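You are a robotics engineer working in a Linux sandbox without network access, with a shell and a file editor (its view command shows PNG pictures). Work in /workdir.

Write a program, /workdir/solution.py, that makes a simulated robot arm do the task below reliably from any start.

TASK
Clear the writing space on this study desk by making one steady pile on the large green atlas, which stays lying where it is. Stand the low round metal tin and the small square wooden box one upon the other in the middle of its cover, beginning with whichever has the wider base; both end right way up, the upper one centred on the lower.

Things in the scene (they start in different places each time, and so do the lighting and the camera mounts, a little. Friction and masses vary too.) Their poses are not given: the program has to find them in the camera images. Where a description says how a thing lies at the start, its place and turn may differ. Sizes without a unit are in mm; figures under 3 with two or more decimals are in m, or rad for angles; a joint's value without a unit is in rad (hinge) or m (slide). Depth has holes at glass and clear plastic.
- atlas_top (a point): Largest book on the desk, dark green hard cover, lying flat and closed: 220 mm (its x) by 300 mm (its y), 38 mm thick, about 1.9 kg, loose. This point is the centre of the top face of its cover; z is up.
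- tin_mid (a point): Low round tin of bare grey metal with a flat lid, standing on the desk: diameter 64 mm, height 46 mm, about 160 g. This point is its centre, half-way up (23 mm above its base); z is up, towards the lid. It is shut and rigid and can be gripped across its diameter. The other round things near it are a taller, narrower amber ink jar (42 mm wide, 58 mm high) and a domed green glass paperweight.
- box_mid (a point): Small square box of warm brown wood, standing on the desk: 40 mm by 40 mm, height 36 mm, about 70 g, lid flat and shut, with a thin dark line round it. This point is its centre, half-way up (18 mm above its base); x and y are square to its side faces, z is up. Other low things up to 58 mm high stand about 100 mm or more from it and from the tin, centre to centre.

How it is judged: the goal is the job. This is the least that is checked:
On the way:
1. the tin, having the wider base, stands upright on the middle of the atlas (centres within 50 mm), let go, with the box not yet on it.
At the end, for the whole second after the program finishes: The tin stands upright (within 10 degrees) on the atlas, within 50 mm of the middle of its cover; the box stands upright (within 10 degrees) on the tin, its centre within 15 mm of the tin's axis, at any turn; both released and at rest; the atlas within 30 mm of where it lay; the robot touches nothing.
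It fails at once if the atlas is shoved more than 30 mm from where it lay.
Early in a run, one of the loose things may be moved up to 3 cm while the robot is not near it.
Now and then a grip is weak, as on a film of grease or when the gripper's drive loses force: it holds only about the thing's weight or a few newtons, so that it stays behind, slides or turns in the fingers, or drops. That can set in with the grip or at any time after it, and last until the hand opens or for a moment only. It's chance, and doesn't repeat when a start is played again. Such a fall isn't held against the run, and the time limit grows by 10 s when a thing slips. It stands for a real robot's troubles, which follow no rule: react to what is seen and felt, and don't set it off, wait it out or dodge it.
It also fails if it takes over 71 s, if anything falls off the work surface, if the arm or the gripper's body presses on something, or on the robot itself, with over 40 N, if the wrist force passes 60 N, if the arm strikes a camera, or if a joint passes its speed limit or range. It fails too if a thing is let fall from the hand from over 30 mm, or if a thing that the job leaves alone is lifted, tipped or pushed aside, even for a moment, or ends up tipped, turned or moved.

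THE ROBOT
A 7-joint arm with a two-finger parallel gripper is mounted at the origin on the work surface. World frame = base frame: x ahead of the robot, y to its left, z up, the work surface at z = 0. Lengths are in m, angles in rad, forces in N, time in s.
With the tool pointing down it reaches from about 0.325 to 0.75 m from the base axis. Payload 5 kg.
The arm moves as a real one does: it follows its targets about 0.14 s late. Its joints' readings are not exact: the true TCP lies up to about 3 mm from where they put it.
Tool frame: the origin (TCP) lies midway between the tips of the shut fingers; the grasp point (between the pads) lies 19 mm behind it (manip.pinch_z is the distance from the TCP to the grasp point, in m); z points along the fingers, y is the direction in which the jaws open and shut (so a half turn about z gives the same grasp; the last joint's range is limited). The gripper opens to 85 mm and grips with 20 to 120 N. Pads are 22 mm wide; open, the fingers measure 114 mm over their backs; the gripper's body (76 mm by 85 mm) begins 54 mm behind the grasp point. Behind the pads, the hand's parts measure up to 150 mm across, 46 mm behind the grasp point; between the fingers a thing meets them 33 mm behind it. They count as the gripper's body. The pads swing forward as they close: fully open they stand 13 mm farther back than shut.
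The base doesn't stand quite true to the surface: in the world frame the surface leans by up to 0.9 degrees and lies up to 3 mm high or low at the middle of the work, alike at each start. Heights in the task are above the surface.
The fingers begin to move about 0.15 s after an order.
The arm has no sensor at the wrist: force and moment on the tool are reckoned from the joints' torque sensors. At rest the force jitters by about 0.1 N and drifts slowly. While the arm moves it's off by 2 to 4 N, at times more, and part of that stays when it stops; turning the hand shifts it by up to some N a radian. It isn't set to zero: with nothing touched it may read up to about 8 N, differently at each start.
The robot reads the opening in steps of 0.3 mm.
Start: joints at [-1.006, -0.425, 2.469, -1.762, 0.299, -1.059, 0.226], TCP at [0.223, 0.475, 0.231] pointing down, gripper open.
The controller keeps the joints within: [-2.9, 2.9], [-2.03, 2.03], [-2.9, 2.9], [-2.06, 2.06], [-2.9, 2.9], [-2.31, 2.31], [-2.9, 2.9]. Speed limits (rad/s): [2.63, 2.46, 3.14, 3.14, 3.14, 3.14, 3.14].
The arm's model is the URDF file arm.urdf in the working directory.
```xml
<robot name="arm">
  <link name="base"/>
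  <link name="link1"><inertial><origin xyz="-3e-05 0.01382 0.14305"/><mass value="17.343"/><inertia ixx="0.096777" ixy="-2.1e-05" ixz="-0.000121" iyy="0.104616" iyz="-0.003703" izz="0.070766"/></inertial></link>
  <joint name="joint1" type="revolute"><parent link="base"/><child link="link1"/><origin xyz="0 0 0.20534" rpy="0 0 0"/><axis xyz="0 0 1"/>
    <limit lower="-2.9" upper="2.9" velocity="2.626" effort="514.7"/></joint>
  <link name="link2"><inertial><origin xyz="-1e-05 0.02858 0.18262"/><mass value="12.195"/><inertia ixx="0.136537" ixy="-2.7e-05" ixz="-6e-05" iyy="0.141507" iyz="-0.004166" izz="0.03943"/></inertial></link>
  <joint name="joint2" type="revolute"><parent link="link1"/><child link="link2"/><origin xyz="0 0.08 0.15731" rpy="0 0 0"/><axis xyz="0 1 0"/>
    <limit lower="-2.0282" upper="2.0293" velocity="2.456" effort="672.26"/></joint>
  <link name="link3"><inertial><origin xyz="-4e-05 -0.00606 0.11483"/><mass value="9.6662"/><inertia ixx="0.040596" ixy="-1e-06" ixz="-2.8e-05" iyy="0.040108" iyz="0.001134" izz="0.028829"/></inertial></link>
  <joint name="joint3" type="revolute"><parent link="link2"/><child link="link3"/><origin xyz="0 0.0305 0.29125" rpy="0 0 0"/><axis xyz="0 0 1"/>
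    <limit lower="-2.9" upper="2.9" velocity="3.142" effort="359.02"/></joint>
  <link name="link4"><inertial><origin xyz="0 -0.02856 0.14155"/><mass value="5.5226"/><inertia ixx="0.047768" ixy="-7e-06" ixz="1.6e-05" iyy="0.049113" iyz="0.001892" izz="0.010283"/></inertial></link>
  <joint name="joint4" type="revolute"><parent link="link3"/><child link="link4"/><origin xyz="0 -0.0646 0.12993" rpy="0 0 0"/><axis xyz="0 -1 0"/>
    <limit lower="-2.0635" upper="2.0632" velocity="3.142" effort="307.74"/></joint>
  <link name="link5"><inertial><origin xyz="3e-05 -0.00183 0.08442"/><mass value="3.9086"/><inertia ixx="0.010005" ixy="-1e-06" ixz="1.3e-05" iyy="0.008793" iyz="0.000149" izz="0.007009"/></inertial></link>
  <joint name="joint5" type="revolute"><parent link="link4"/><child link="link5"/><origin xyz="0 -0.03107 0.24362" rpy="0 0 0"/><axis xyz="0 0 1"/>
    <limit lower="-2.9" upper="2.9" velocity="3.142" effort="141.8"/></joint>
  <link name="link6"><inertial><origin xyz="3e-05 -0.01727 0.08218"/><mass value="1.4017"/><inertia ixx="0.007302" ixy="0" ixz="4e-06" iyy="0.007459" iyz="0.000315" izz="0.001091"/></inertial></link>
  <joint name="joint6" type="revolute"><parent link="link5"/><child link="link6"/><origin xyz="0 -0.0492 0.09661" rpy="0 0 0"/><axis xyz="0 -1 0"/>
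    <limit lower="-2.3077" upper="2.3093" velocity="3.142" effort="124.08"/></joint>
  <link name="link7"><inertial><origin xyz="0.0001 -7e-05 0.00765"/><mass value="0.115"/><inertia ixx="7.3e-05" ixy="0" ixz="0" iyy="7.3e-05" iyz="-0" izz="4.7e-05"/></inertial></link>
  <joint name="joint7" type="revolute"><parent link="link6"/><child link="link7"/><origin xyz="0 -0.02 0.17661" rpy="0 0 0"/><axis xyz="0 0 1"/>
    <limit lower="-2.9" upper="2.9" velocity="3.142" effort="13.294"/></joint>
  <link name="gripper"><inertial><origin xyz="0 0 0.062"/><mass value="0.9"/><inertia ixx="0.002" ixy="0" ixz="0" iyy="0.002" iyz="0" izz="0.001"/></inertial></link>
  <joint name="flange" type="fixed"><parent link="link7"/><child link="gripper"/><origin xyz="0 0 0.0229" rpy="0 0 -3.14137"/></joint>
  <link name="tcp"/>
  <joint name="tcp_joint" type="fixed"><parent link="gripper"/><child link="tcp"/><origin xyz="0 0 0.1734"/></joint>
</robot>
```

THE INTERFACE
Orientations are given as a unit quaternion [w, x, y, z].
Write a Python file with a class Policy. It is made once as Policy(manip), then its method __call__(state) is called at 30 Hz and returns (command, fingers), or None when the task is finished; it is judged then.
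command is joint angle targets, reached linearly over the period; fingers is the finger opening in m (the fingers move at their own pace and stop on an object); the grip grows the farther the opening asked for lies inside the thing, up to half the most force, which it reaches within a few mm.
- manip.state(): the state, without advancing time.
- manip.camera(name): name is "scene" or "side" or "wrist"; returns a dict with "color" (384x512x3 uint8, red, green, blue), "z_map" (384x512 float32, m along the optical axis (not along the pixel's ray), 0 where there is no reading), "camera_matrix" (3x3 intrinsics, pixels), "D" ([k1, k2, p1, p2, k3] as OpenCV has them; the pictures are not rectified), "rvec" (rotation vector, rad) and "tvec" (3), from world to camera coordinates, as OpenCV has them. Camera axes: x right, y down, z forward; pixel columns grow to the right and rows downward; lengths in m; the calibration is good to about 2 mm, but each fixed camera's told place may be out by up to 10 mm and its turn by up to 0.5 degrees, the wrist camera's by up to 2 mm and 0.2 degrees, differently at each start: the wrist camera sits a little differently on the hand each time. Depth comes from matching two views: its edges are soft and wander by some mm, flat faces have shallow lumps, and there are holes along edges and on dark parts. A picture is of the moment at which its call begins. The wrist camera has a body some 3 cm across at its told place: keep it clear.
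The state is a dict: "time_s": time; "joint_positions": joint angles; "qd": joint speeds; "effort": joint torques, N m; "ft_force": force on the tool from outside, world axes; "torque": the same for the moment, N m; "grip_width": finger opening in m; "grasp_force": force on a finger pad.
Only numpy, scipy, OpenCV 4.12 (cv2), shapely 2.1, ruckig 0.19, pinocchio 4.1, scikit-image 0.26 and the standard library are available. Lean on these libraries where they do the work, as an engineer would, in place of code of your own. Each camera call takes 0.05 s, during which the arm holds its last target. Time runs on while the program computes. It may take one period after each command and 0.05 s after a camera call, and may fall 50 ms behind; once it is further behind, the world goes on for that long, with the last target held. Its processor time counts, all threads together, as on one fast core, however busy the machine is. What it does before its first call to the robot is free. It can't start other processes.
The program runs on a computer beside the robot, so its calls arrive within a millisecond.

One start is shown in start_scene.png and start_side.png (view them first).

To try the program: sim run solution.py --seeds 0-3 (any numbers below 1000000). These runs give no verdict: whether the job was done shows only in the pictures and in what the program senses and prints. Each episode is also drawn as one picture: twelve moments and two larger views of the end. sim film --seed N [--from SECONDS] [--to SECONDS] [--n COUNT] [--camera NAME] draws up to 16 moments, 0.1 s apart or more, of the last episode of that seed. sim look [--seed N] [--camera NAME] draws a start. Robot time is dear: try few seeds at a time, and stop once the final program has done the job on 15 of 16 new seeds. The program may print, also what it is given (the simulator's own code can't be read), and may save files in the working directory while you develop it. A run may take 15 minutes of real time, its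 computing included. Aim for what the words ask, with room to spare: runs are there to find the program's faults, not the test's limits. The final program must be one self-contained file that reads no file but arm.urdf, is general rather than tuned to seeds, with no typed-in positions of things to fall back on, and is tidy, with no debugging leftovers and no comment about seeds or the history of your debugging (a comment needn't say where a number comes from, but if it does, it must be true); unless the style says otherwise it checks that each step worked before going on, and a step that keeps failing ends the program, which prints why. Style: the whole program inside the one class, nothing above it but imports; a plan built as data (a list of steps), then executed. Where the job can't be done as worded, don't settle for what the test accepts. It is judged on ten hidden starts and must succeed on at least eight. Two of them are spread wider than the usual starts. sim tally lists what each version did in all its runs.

View /workdir/start_scene.png

View /workdir/start_side.png

```bash
cd /workdir; ls -la; sim --help; sim run --help; sim look --help; sim film --help; cat arm.urdf | head -50; nproc; python3 -V
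```

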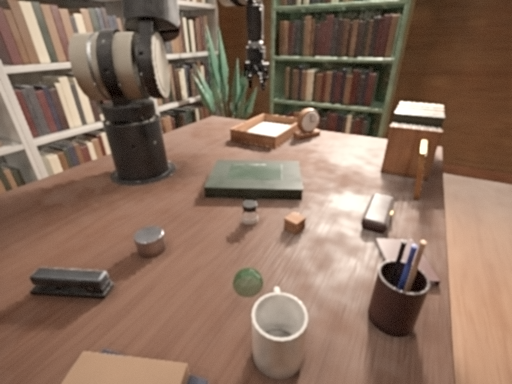

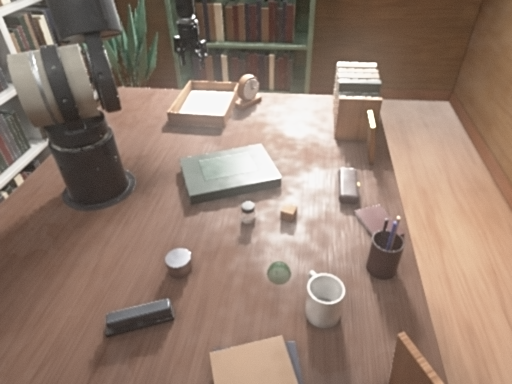

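```text
total 532
drwxr-xr-x  3 agent agent   4096 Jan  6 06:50 .
drwxr-xr-x 23 root  root    4096 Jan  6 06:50 ..
-rw-r--r--  1 agent agent   3500 Jan  1  1970 arm.urdf
drwxr-xr-x  2 agent agent   4096 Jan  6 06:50 pics
-rw-r--r--  1 agent agent 267543 Jan  1  1970 start_scene.png
-rw-r--r--  1 agent agent 254588 Jan  1  1970 start_side.png
usage: sim [-h] {run,look,film,tally} ...

positional arguments:
  {run,look,film,tally}

options:
  -h, --help            show this help message and exit
usage: sim run [-h] [--seeds SEEDS] [--film] program

positional arguments:
  program

options:
  -h, --help     show this help message and exit
  --seeds SEEDS
  --film
usage: sim look [-h] [--seed SEED] [--camera CAMERA]

options:
  -h, --help       show this help message and exit
  --seed SEED
  --camera CAMERA
usage: sim film [-h] [--seed SEED] [--from START] [--to STOP] [--n N]
                [--camera CAMERA]

options:
  -h, --help       show this help message and exit
  --seed SEED
  --from START
  --to STOP
  --n N
  --camera CAMERA
<robot name="arm">
  <link name="base"/>
  <link name="link1"><inertial><origin xyz="-3e-05 0.01382 0.14305"/><mass value="17.343"/><inertia ixx="0.096777" ixy="-2.1e-05" ixz="-0.000121" iyy="0.104616" iyz="-0.003703" izz="0.070766"/></inertial></link>
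  <joint name="joint1" type="revolute"><parent link="base"/><child link="link1"/><origin xyz="0 0 0.20534" rpy="0 0 0"/><axis xyz="0 0 1"/>
    <limit lower="-2.9" upper="2.9" velocity="2.626" effort="514.7"/></joint>
  <link name="link2"><inertial><origin xyz="-1e-05 0.02858 0.18262"/><mass value="12.195"/><inertia ixx="0.136537" ixy="-2.7e-05" ixz="-6e-05" iyy="0.141507" iyz="-0.004166" izz="0.03943"/></inertial></link>
  <joint name="joint2" type="revolute"><parent link="link1"/><child link="link2"/><origin xyz="0 0.08 0.15731" rpy="0 0 0"/><axis xyz="0 1 0"/>
    <limit lower="-2.0282" upper="2.0293" velocity="2.456" effort="672.26"/></joint>
  <link name="link3"><inertial><origin xyz="-4e-05 -0.00606 0.11483"/><mass value="9.6662"/><inertia ixx="0.040596" ixy="-1e-06" ixz="-2.8e-05" iyy="0.040108" iyz="0.001134" izz="0.028829"/></inertial></link>
  <joint name="joint3" type="revolute"><parent link="link2"/><child link="link3"/><origin xyz="0 0.0305 0.29125" rpy="0 0 0"/><axis xyz="0 0 1"/>
    <limit lower="-2.9" upper="2.9" velocity="3.142" effort="359.02"/></joint>
  <link name="link4"><inertial><origin xyz="0 -0.02856 0.14155"/><mass value="5.5226"/><inertia ixx="0.047768" ixy="-7e-06" ixz="1.6e-05" iyy="0.049113" iyz="0.001892" izz="0.010283"/></inertial></link>
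  <joint name="joint4" type="revolute"><parent link="link3"/><child link="link4"/><origin xyz="0 -0.0646 0.12993" rpy="0 0 0"/><axis xyz="0 -1 0"/>
    <limit lower="-2.0635" upper="2.0632" velocity="3.142" effort="307.74"/></joint>
  <link name="link5"><inertial><origin xyz="3e-05 -0.00183 0.08442"/><mass value="3.9086"/><inertia ixx="0.010005" ixy="-1e-06" ixz="1.3e-05" iyy="0.008793" iyz="0.000149" izz="0.007009"/></inertial></link>
  <joint name="joint5" type="revolute"><parent link="link4"/><child link="link5"/><origin xyz="0 -0.03107 0.24362" rpy="0 0 0"/><axis xyz="0 0 1"/>
    <limit lower="-2.9" upper="2.9" velocity="3.142" effort="141.8"/></joint>
  <link name="link6"><inertial><origin xyz="3e-05 -0.01727 0.08218"/><mass value="1.4017"/><inertia ixx="0.007302" ixy="0" ixz="4e-06" iyy="0.007459" iyz="0.000315" izz="0.001091"/></inertial></link>
  <joint name="joint6" type="revolute"><parent link="link5"/><child link="link6"/><origin xyz="0 -0.0492 0.09661" rpy="0 0 0"/><axis xyz="0 -1 0"/>
    <limit lower="-2.3077" upper="2.3093" velocity="3.142" effort="124.08"/></joint>
  <link name="link7"><inertial><origin xyz="0.0001 -7e-05 0.00765"/><mass value="0.115"/><inertia ixx="7.3e-05" ixy="0" ixz="0" iyy="7.3e-05" iyz="-0" izz="4.7e-05"/></inertial></link>
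  <joint name="joint7" type="revolute"><parent link="link6"/><child link="link7"/><origin xyz="0 -0.02 0.17661" rpy="0 0 0"/><axis xyz="0 0 1"/>
    <limit lower="-2.9" upper="2.9" velocity="3.142" effort="13.294"/></joint>
  <link name="gripper"><inertial><origin xyz="0 0 0.062"/><mass value="0.9"/><inertia ixx="0.002" ixy="0" ixz="0" iyy="0.002" iyz="0" izz="0.001"/></inertial></link>
  <joint name="flange" type="fixed"><parent link="link7"/><child link="gripper"/><origin xyz="0 0 0.0229" rpy="0 0 -3.14137"/></joint>
  <link name="tcp"/>
  <joint name="tcp_joint" type="fixed"><parent link="gripper"/><child link="tcp"/><origin xyz="0 0 0.1734"/></joint>
</robot>4
Python 3.13.15
```

```bash
cd /workdir; for s in 1 2 3 4 5 6; do sim look --seed $s --camera side; done; sim look --seed 1 --camera wrist; ls pics; sim tally; python3 -c "import matplotlib; print('mpl')"; python3 -c "import pinocchio, ruckig, cv2; print('ok')"
```

```text
picture: /workdir/pics/look_1.png
picture: /workdir/pics/look_2.png
picture: /workdir/pics/look_3.png
picture: /workdir/pics/look_4.png
picture: /workdir/pics/look_5.png
picture: /workdir/pics/look_6.png
picture: /workdir/pics/look_7.png
look_1.png
look_2.png
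look_3.png
look_4.png
look_5.png
look_6.png
look_7.png
no runs yet
ok
Traceback (most recent call last):
  File "<string>", line 1, in <module>
    import matplotlib; print('mpl')
    ^^^^^^^^^^^^^^^^^
ModuleNotFoundError: No module named 'matplotlib'
```

```bash
cd /workdir; python3 -c "
import cv2,numpy as np
I=[cv2.imread(f'pics/look_{i}.png') for i in range(1,8)]
print([i.shape for i in I])
cv2.imwrite('m.png',np.vstack([np.hstack(I[:3]),np.hstack(I[3:6])]))"
```

View /workdir/m.png

View /workdir/pics/look_7.png

```text
[(384, 512, 3), (384, 512, 3), (384, 512, 3), (384, 512, 3), (384, 512, 3), (384, 512, 3), (384, 512, 3)]
```

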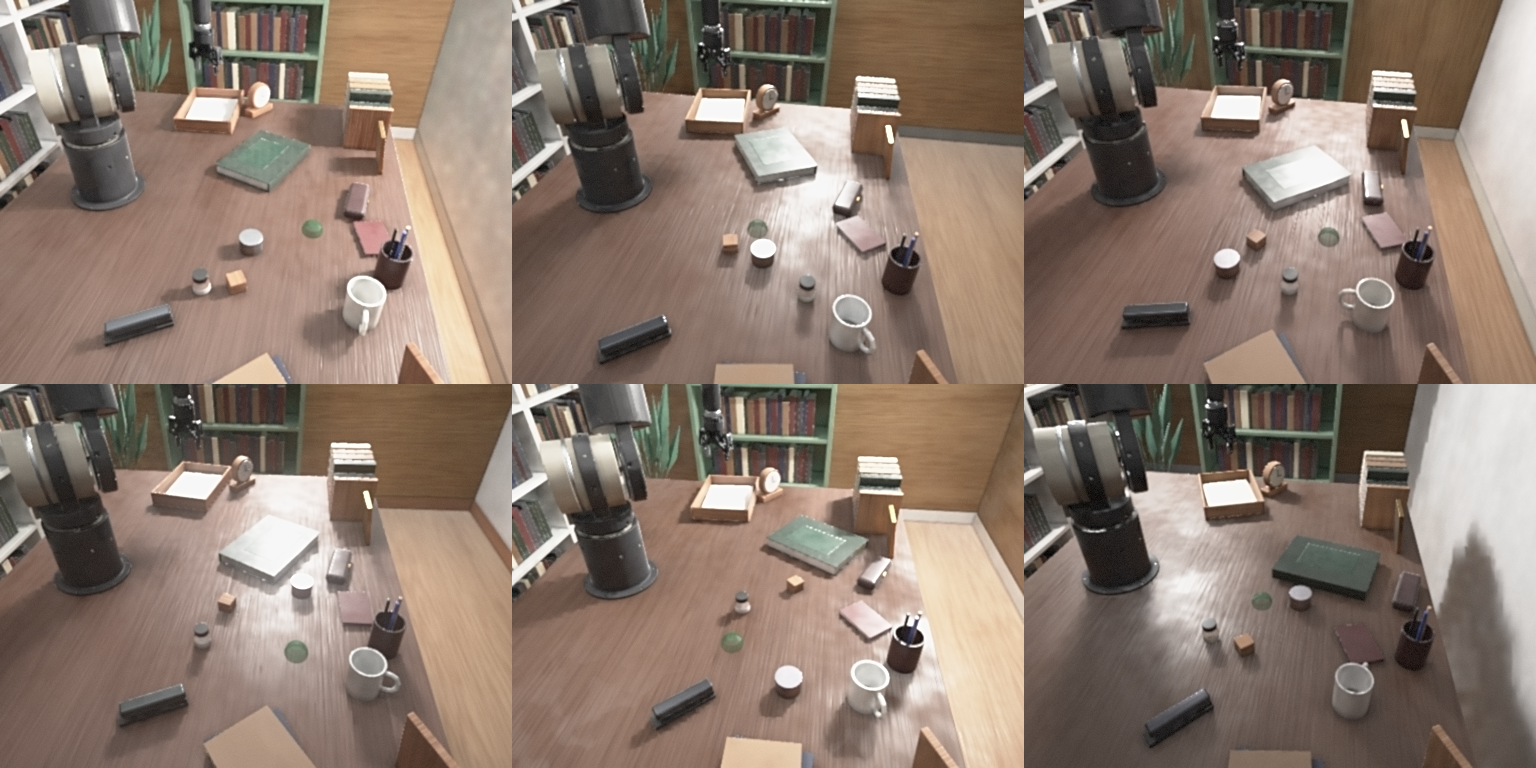

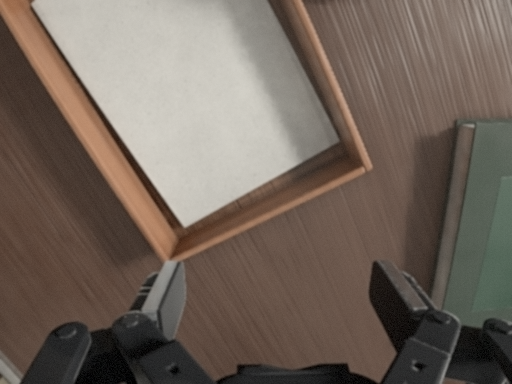

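```bash
cd /workdir; mkdir -p dev; cat > dev/kin.py <<'E'
import numpy as np, pinocchio as pin
np.set_printoptions(precision=3,suppress=True,linewidth=150)
m=pin.buildModelFromUrdf('arm.urdf');d=m.createData();F=m.getFrameId('tcp')
def fk(q):
    pin.framesForwardKinematics(m,d,np.array(q,float));return d.oMf[F].copy()
def down(y):
    c,s=np.cos(y),np.sin(y);return np.array([[c,s,0],[s,-c,0],[0,0,-1.]])
def ik(p,R,q):
    q=np.array(q,float);idx=[0,1,3,4,5,6]
    for i in range(100):
        T=fk(q);e=np.r_[p-T.translation,pin.log3(R@T.rotation.T)]
        if np.linalg.norm(e)<1e-6:break
        J=pin.computeFrameJacobian(m,d,q,F,pin.LOCAL_WORLD_ALIGNED)[:,idx]
        dq=J.T@np.linalg.solve(J@J.T+1e-4*np.eye(6),e);q[idx]+=dq*min(1,.3/abs(dq).max())
    return q,np.linalg.norm(e)
q0=np.array([-1.006, -0.425, 2.469, -1.762, 0.299, -1.059, 0.226])
if __name__=='__main__':
    print(fk(q0)); print([d.oMi[i].translation for i in range(1,8)])
    for r in (.3,.325,.36,.4,.5,.6,.75,.8):
        for z in (0.01,.12,.2,.3,.4):
            q,e=ik(np.array([r,0,z]),down(0),[0,.4,0,-1.7,0,-1,0]);print(r,z,q,round(e,5))
    q1,e=ik(np.array([.45,0.15,.3]),down(np.pi),[0,.4,0,-1.7,0,-1,0]);print(q1)
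    for s in np.linspace(0,1,11):
        T=fk(q0+(q1-q0)*s);print(T.translation,T.rotation[:,2])
E
python3 dev/kin.py
cat > dev/p0.py <<'E'
import numpy as np, pickle
class Policy:
    def __init__(s,m): s.m=m
    def __call__(s,st):
        d={n:s.m.camera(n) for n in('scene','side','wrist')}
        pickle.dump((st,d),open('dev/d0.pkl','wb'))
        print(st, s.m.pinch_z, [a for a in dir(s.m) if a[0]!='_'])
        return None
E
sim run dev/p0.py --seeds 0
python3 -c "
import pickle,cv2,numpy as np,sys
sys.path.insert(0,'dev');from kin import *
st,d=pickle.load(open('dev/d0.pkl','rb'))
T=fk(st['joint_positions'])
for n,c in d.items():
    R=cv2.Rodrigues(np.array(c['rvec']))[0];p=-R.T@c['tvec'];print(n,p,R[2],c['camera_matrix'],c['D'])
print(T.rotation.T@(p-T.translation),T.rotation.T@R.T)
"
```

```text
  R =
    0.425022     0.905183  6.03965e-05
    0.905183    -0.425022 -5.26995e-05
-2.20328e-05  7.70683e-05           -1
  p = 0.222975 0.475327 0.231395

[array([0.   , 0.   , 0.205]), array([0.068, 0.043, 0.363]), array([0.029, 0.161, 0.628]), array([0.063, 0.202, 0.763]), array([0.138, 0.408, 0.652]), array([0.203, 0.48 , 0.604]), array([0.223, 0.475, 0.428])]
0.3 0.01 [ 0.182  0.573  0.    -2.371 -0.    -0.197  0.182] 0.0
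0.3 0.12 [ 0.182  0.24   0.    -2.292 -0.    -0.61   0.182] 0.0
0.3 0.2 [ 0.182  0.065  0.    -2.171 -0.    -0.905  0.182] 0.0
0.3 0.3 [ 0.182 -0.064  0.    -1.964 -0.    -1.241  0.182] 0.0
0.3 0.4 [ 0.182 -0.107  0.    -1.703 -0.    -1.546  0.182] 0.0
0.325 0.01 [ 0.168  0.592  0.    -2.296 -0.    -0.254  0.168] 0.0
0.325 0.12 [ 0.168  0.285  0.    -2.221 -0.    -0.635  0.168] 0.0
0.325 0.2 [ 0.168  0.121  0.    -2.106 -0.    -0.914  0.168] 0.0
0.325 0.3 [ 0.168 -0.003  0.    -1.906 -0.    -1.239  0.168] 0.0
0.325 0.4 [ 0.168 -0.047  0.    -1.648 -0.    -1.54   0.168] 0.0
0.36 0.01 [ 0.152  0.623  0.    -2.189  0.    -0.33   0.151] 0.0
0.36 0.12 [ 0.152  0.347  0.    -2.12  -0.    -0.674  0.151] 0.0
0.36 0.2 [ 0.152  0.197  0.    -2.012  0.    -0.932  0.151] 0.0
0.36 0.3 [ 0.152  0.08   0.    -1.818 -0.    -1.243  0.151] 0.0
0.36 0.4 [ 0.152  0.038  0.    -1.564 -0.    -1.54   0.151] 0.0
0.4 0.01 [ 0.136  0.664  0.    -2.064 -0.    -0.414  0.136] 0.0
0.4 0.12 [ 0.136  0.417  0.    -2.    -0.    -0.725  0.136] 0.0
0.4 0.2 [ 0.136  0.282  0.    -1.897 -0.    -0.963  0.136] 0.0
0.4 0.3 [ 0.136  0.173  0.    -1.71  -0.    -1.258  0.136] 0.0
0.4 0.4 [ 0.136  0.134  0.    -1.458 -0.    -1.55   0.136] 0.0
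0.5 0.01 [ 0.109  0.789  0.    -1.731  0.    -0.622  0.109] 0.0
0.5 0.12 [ 0.109  0.595  0.    -1.673  0.    -0.874  0.109] 0.0
0.5 0.2 [ 0.109  0.489  0.    -1.577  0.    -1.076  0.109] 0.0
0.5 0.3 [ 0.109  0.404  0.    -1.395 -0.    -1.343  0.109] 0.0
0.5 0.4 [ 0.109  0.383  0.    -1.13  -0.    -1.628  0.109] 0.0
0.6 0.01 [ 0.091  0.949  0.    -1.344 -0.    -0.848  0.091] 0.0
0.6 0.12 [ 0.091  0.793  0.    -1.285 -0.    -1.064  0.091] 0.0
0.6 0.2 [ 0.091  0.712  0.    -1.184 -0.    -1.246  0.091] 0.0
0.6 0.3 [ 0.091  0.659  0.    -0.978 -0.    -1.504  0.091] 0.0
0.6 0.4 [ 0.091  0.69   0.    -0.626 -0.    -1.825  0.091] 0.0
0.75 0.01 [ 0.073  1.377  0.    -0.374 -0.    -1.391  0.072] 0.0
0.75 0.12 [ 0.073  1.331  0.    -0.15  -0.    -1.66   0.072] 0.0
0.75 0.2 [ 0.073  1.341  0.     0.1   -0.    -1.899  0.073] 0.01893
0.75 0.3 [ 0.073  1.222  0.     0.1   -0.    -2.017  0.073] 0.05113
0.75 0.4 [ 0.074  1.112  0.     0.1   -0.    -2.124  0.074] 0.09379
0.8 0.01 [ 0.069  1.568  0.     0.052 -0.    -1.622  0.069] 0.04141
0.8 0.12 [ 0.069  1.453  0.     0.1   -0.    -1.785  0.069] 0.04991
0.8 0.2 [ 0.069  1.357  0.     0.1   -0.    -1.881  0.069] 0.06627
0.8 0.3 [ 0.07   1.243  0.     0.1   -0.    -1.993  0.069] 0.09671
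0.8 0.4 [ 0.07   1.139  0.     0.1   -0.001 -2.095  0.07 ] 0.13721
[ 0.437  0.344  0.    -1.483  0.    -1.315  3.578]
[0.223 0.475 0.231] [ 0. -0. -1.]
[0.259 0.491 0.295] [ 0.056  0.11  -0.992]
[0.292 0.491 0.35 ] [ 0.093  0.203 -0.975]
[0.326 0.477 0.391] [ 0.113  0.273 -0.955]
[0.358 0.451 0.414] [ 0.119  0.318 -0.941]
[0.389 0.416 0.418] [ 0.114  0.336 -0.935]
[0.415 0.375 0.405] [ 0.1    0.325 -0.94 ]
[0.435 0.327 0.379] [ 0.078  0.286 -0.955]
[0.447 0.273 0.348] [ 0.052  0.218 -0.975]
[0.452 0.214 0.319] [ 0.024  0.122 -0.992]
[0.45 0.15 0.3 ] [-0.  0. -1.]
seed 0: ran (1.45 s)
  peaks (forces smoothed over 0.04 s; joint_speed as a share of its limit): {'wrist_N': 0.03, 'joint_speed': 0.0}
  printed:
    {'time_s': 0.0, 'joint_positions': array([-1.00639503, -0.42533018,  2.46955313, -1.7623439 ,  0.29894785,
           -1.05869855,  0.22580403]), 'qd': array([-1.64036120e-03, -6.90380165e-04, -9.25137319e-04, -4.21919517e-05,
            6.57832653e-04,  2.62732449e-03,  2.69202036e-04]), 'effort': array([  0.60749478,  56.1151904 , -10.94209312,  26.84472639,
            -0.99007276,  -0.69832713,  -0.10578665]), 'ft_force': array([ 1.96131134,  1.51062132, -2.38618606]), 'torque': array([ 0.18039435, -0.42322522, -0.12052454]), 'grasp_force': 0.0, 'grip_width': 0.085365} 0.0187 ['Unreachable', 'camera', 'pinch_z', 'state']
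1 run
scene [ 0.844 -0.663  0.438] [-0.427  0.772 -0.471] [[283.916   0.    255.755]
 [  0.    283.916 192.656]
 [  0.      0.      1.   ]] [0.014 0.    0.    0.    0.   ]
side [ 0.642 -0.951  0.766] [-0.112  0.785 -0.609] [[386.396   0.    253.916]
 [  0.    386.396 191.8  ]
 [  0.      0.      1.   ]] [0.037 0.    0.    0.    0.   ]
wrist [0.248 0.555 0.373] [-0.136 -0.29  -0.947] [[327.522   0.    254.607]
 [  0.    327.522 195.936]
 [  0.      0.      1.   ]] [-0.084  0.     0.     0.     0.   ]
[ 0.083 -0.011 -0.142] [[ 0.001 -0.947 -0.32 ]
 [ 1.     0.001 -0.   ]
 [ 0.001 -0.32   0.947]]
```

```bash
cd /workdir; cat > dev/vis.py <<'E'
import numpy as np, cv2
def cloud(c):
    K=np.array(c['camera_matrix']);u,v=np.meshgrid(np.arange(512.),np.arange(384.))
    r=cv2.undistortPoints(np.stack([u,v],-1).reshape(-1,1,2),K,np.array(c['D'])).reshape(384,512,2)
    z=c['z_map'];P=np.dstack([r*z[...,None],z]);R=cv2.Rodrigues(np.array(c['rvec']))[0]
    return (P-np.ravel(c['tvec']))@R, z>0
def hcol(h,ok,hi=.12):
    im=cv2.applyColorMap(np.clip((h+.01)/hi*255,0,255).astype('u1'),cv2.COLORMAP_TURBO);im[~ok]=255;return im
def top(c,res=.002):
    P,ok=cloud(c);p=P[ok];col=c['color'][ok][:,::-1];o=np.argsort(p[:,2]);p=p[o];col=col[o]
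    i=((1.0-p[:,0])/res).astype(int);j=((.7-p[:,1])/res).astype(int);k=(i>=0)&(i<500)&(j>=0)&(j<700)&(p[:,2]<.3)
    H=np.full((500,700),-1.);H[i[k],j[k]]=p[k,2];return hcol(H,H>-1)
E
python3 -c "
import pickle,sys;sys.path.insert(0,'dev');from vis import *
st,d=pickle.load(open('dev/d0.pkl','rb'))
r=[]
for n,c in d.items():
    P,ok=cloud(c);r.append(hcol(P[...,2],ok))
a=np.hstack(r);b=np.hstack([top(d['scene']),top(d['side']),np.zeros((500,136,3),'u1')])
cv2.imwrite('m.png',np.vstack([a,b]))
z=d['wrist']['z_map'];print(z[z>0].min())
"
```

View /workdir/m.png

```text
0.07314792
```

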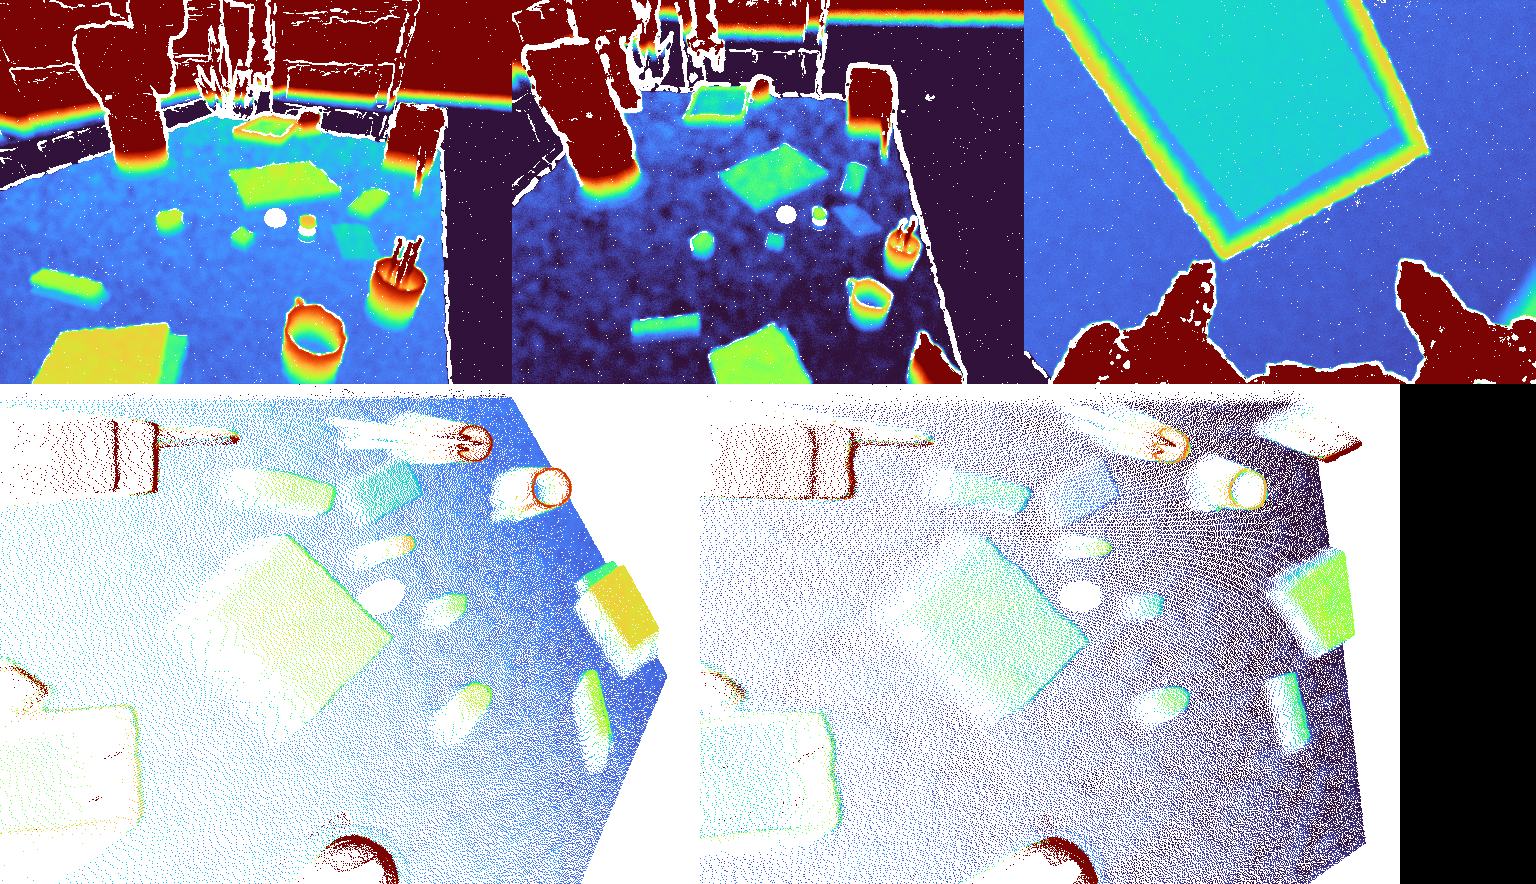

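```bash
cd /workdir; cat > dev/p1.py <<'E'
import numpy as np, pickle, time, pinocchio as pin
E
sed -n '3,17p' dev/kin.py | grep -v '^if __name' | grep -v 'print' >> dev/p1.py
cat >> dev/p1.py <<'E'
class Policy:
    def __init__(s,m): s.m=m; s.g=s.run()
    def run(s):
        out=[(s.m.state(),{n:s.m.camera(n) for n in('scene','side')})]
        q=np.array(s.m.state()['joint_positions'])
        for p,y,T in (((.48,.15,.3),.3,2.6),((.46,-.2,.3),-.4,1.5),((.48,-.2,.13),-.4,1.)):
            q1,e=ik(np.array(p),down(y),[0,.4,0,-1.7,0,-1,0]);n=int(T*30)
            for i in range(1,n+13):
                u=min(1,i/n);yield q+(q1-q)*(u**3*(10-15*u+6*u*u)),.085
            q=q1;out.append((s.m.state(),{'wrist':s.m.camera('wrist')}))
        pickle.dump(out,open('dev/d1_%d.pkl'%(time.time()*100),'wb'))
    def __call__(s,st): return next(s.g,None)
E
sim run dev/p1.py --seeds 1,4,6 || sim run dev/p1.py --seeds 4-6
python3 -c "
import pickle,sys,glob;sys.path.insert(0,'dev');from vis import *
rows=[]
for f in sorted(glob.glob('dev/d1_*')):
    o=pickle.load(open(f,'rb'));r=[]
    for i in (1,2):
        c=o[i][1]['wrist'];P,ok=cloud(c);r+=[c['color'][...,::-1],hcol(P[...,2],ok)]
    rows.append(np.hstack(r))
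cv2.imwrite('m.png',np.vstack(rows))
"
```

View /workdir/m.png

```text
seed 1: ran (7.85 s)
  peaks (forces smoothed over 0.04 s; joint_speed as a share of its limit): {'wrist_N': 1.05, 'joint_speed': 0.57}
seed 4: ran (7.85 s)
  peaks (forces smoothed over 0.04 s; joint_speed as a share of its limit): {'wrist_N': 1.05, 'joint_speed': 0.57}
seed 6: ran (7.85 s)
  peaks (forces smoothed over 0.04 s; joint_speed as a share of its limit): {'wrist_N': 1.04, 'joint_speed': 0.57}
seed 1 drawn, picture: /workdir/pics/film_4_1.png
seed 4 drawn, picture: /workdir/pics/film_4_4.png
seed 6 drawn, picture: /workdir/pics/film_4_6.png
3 run
```

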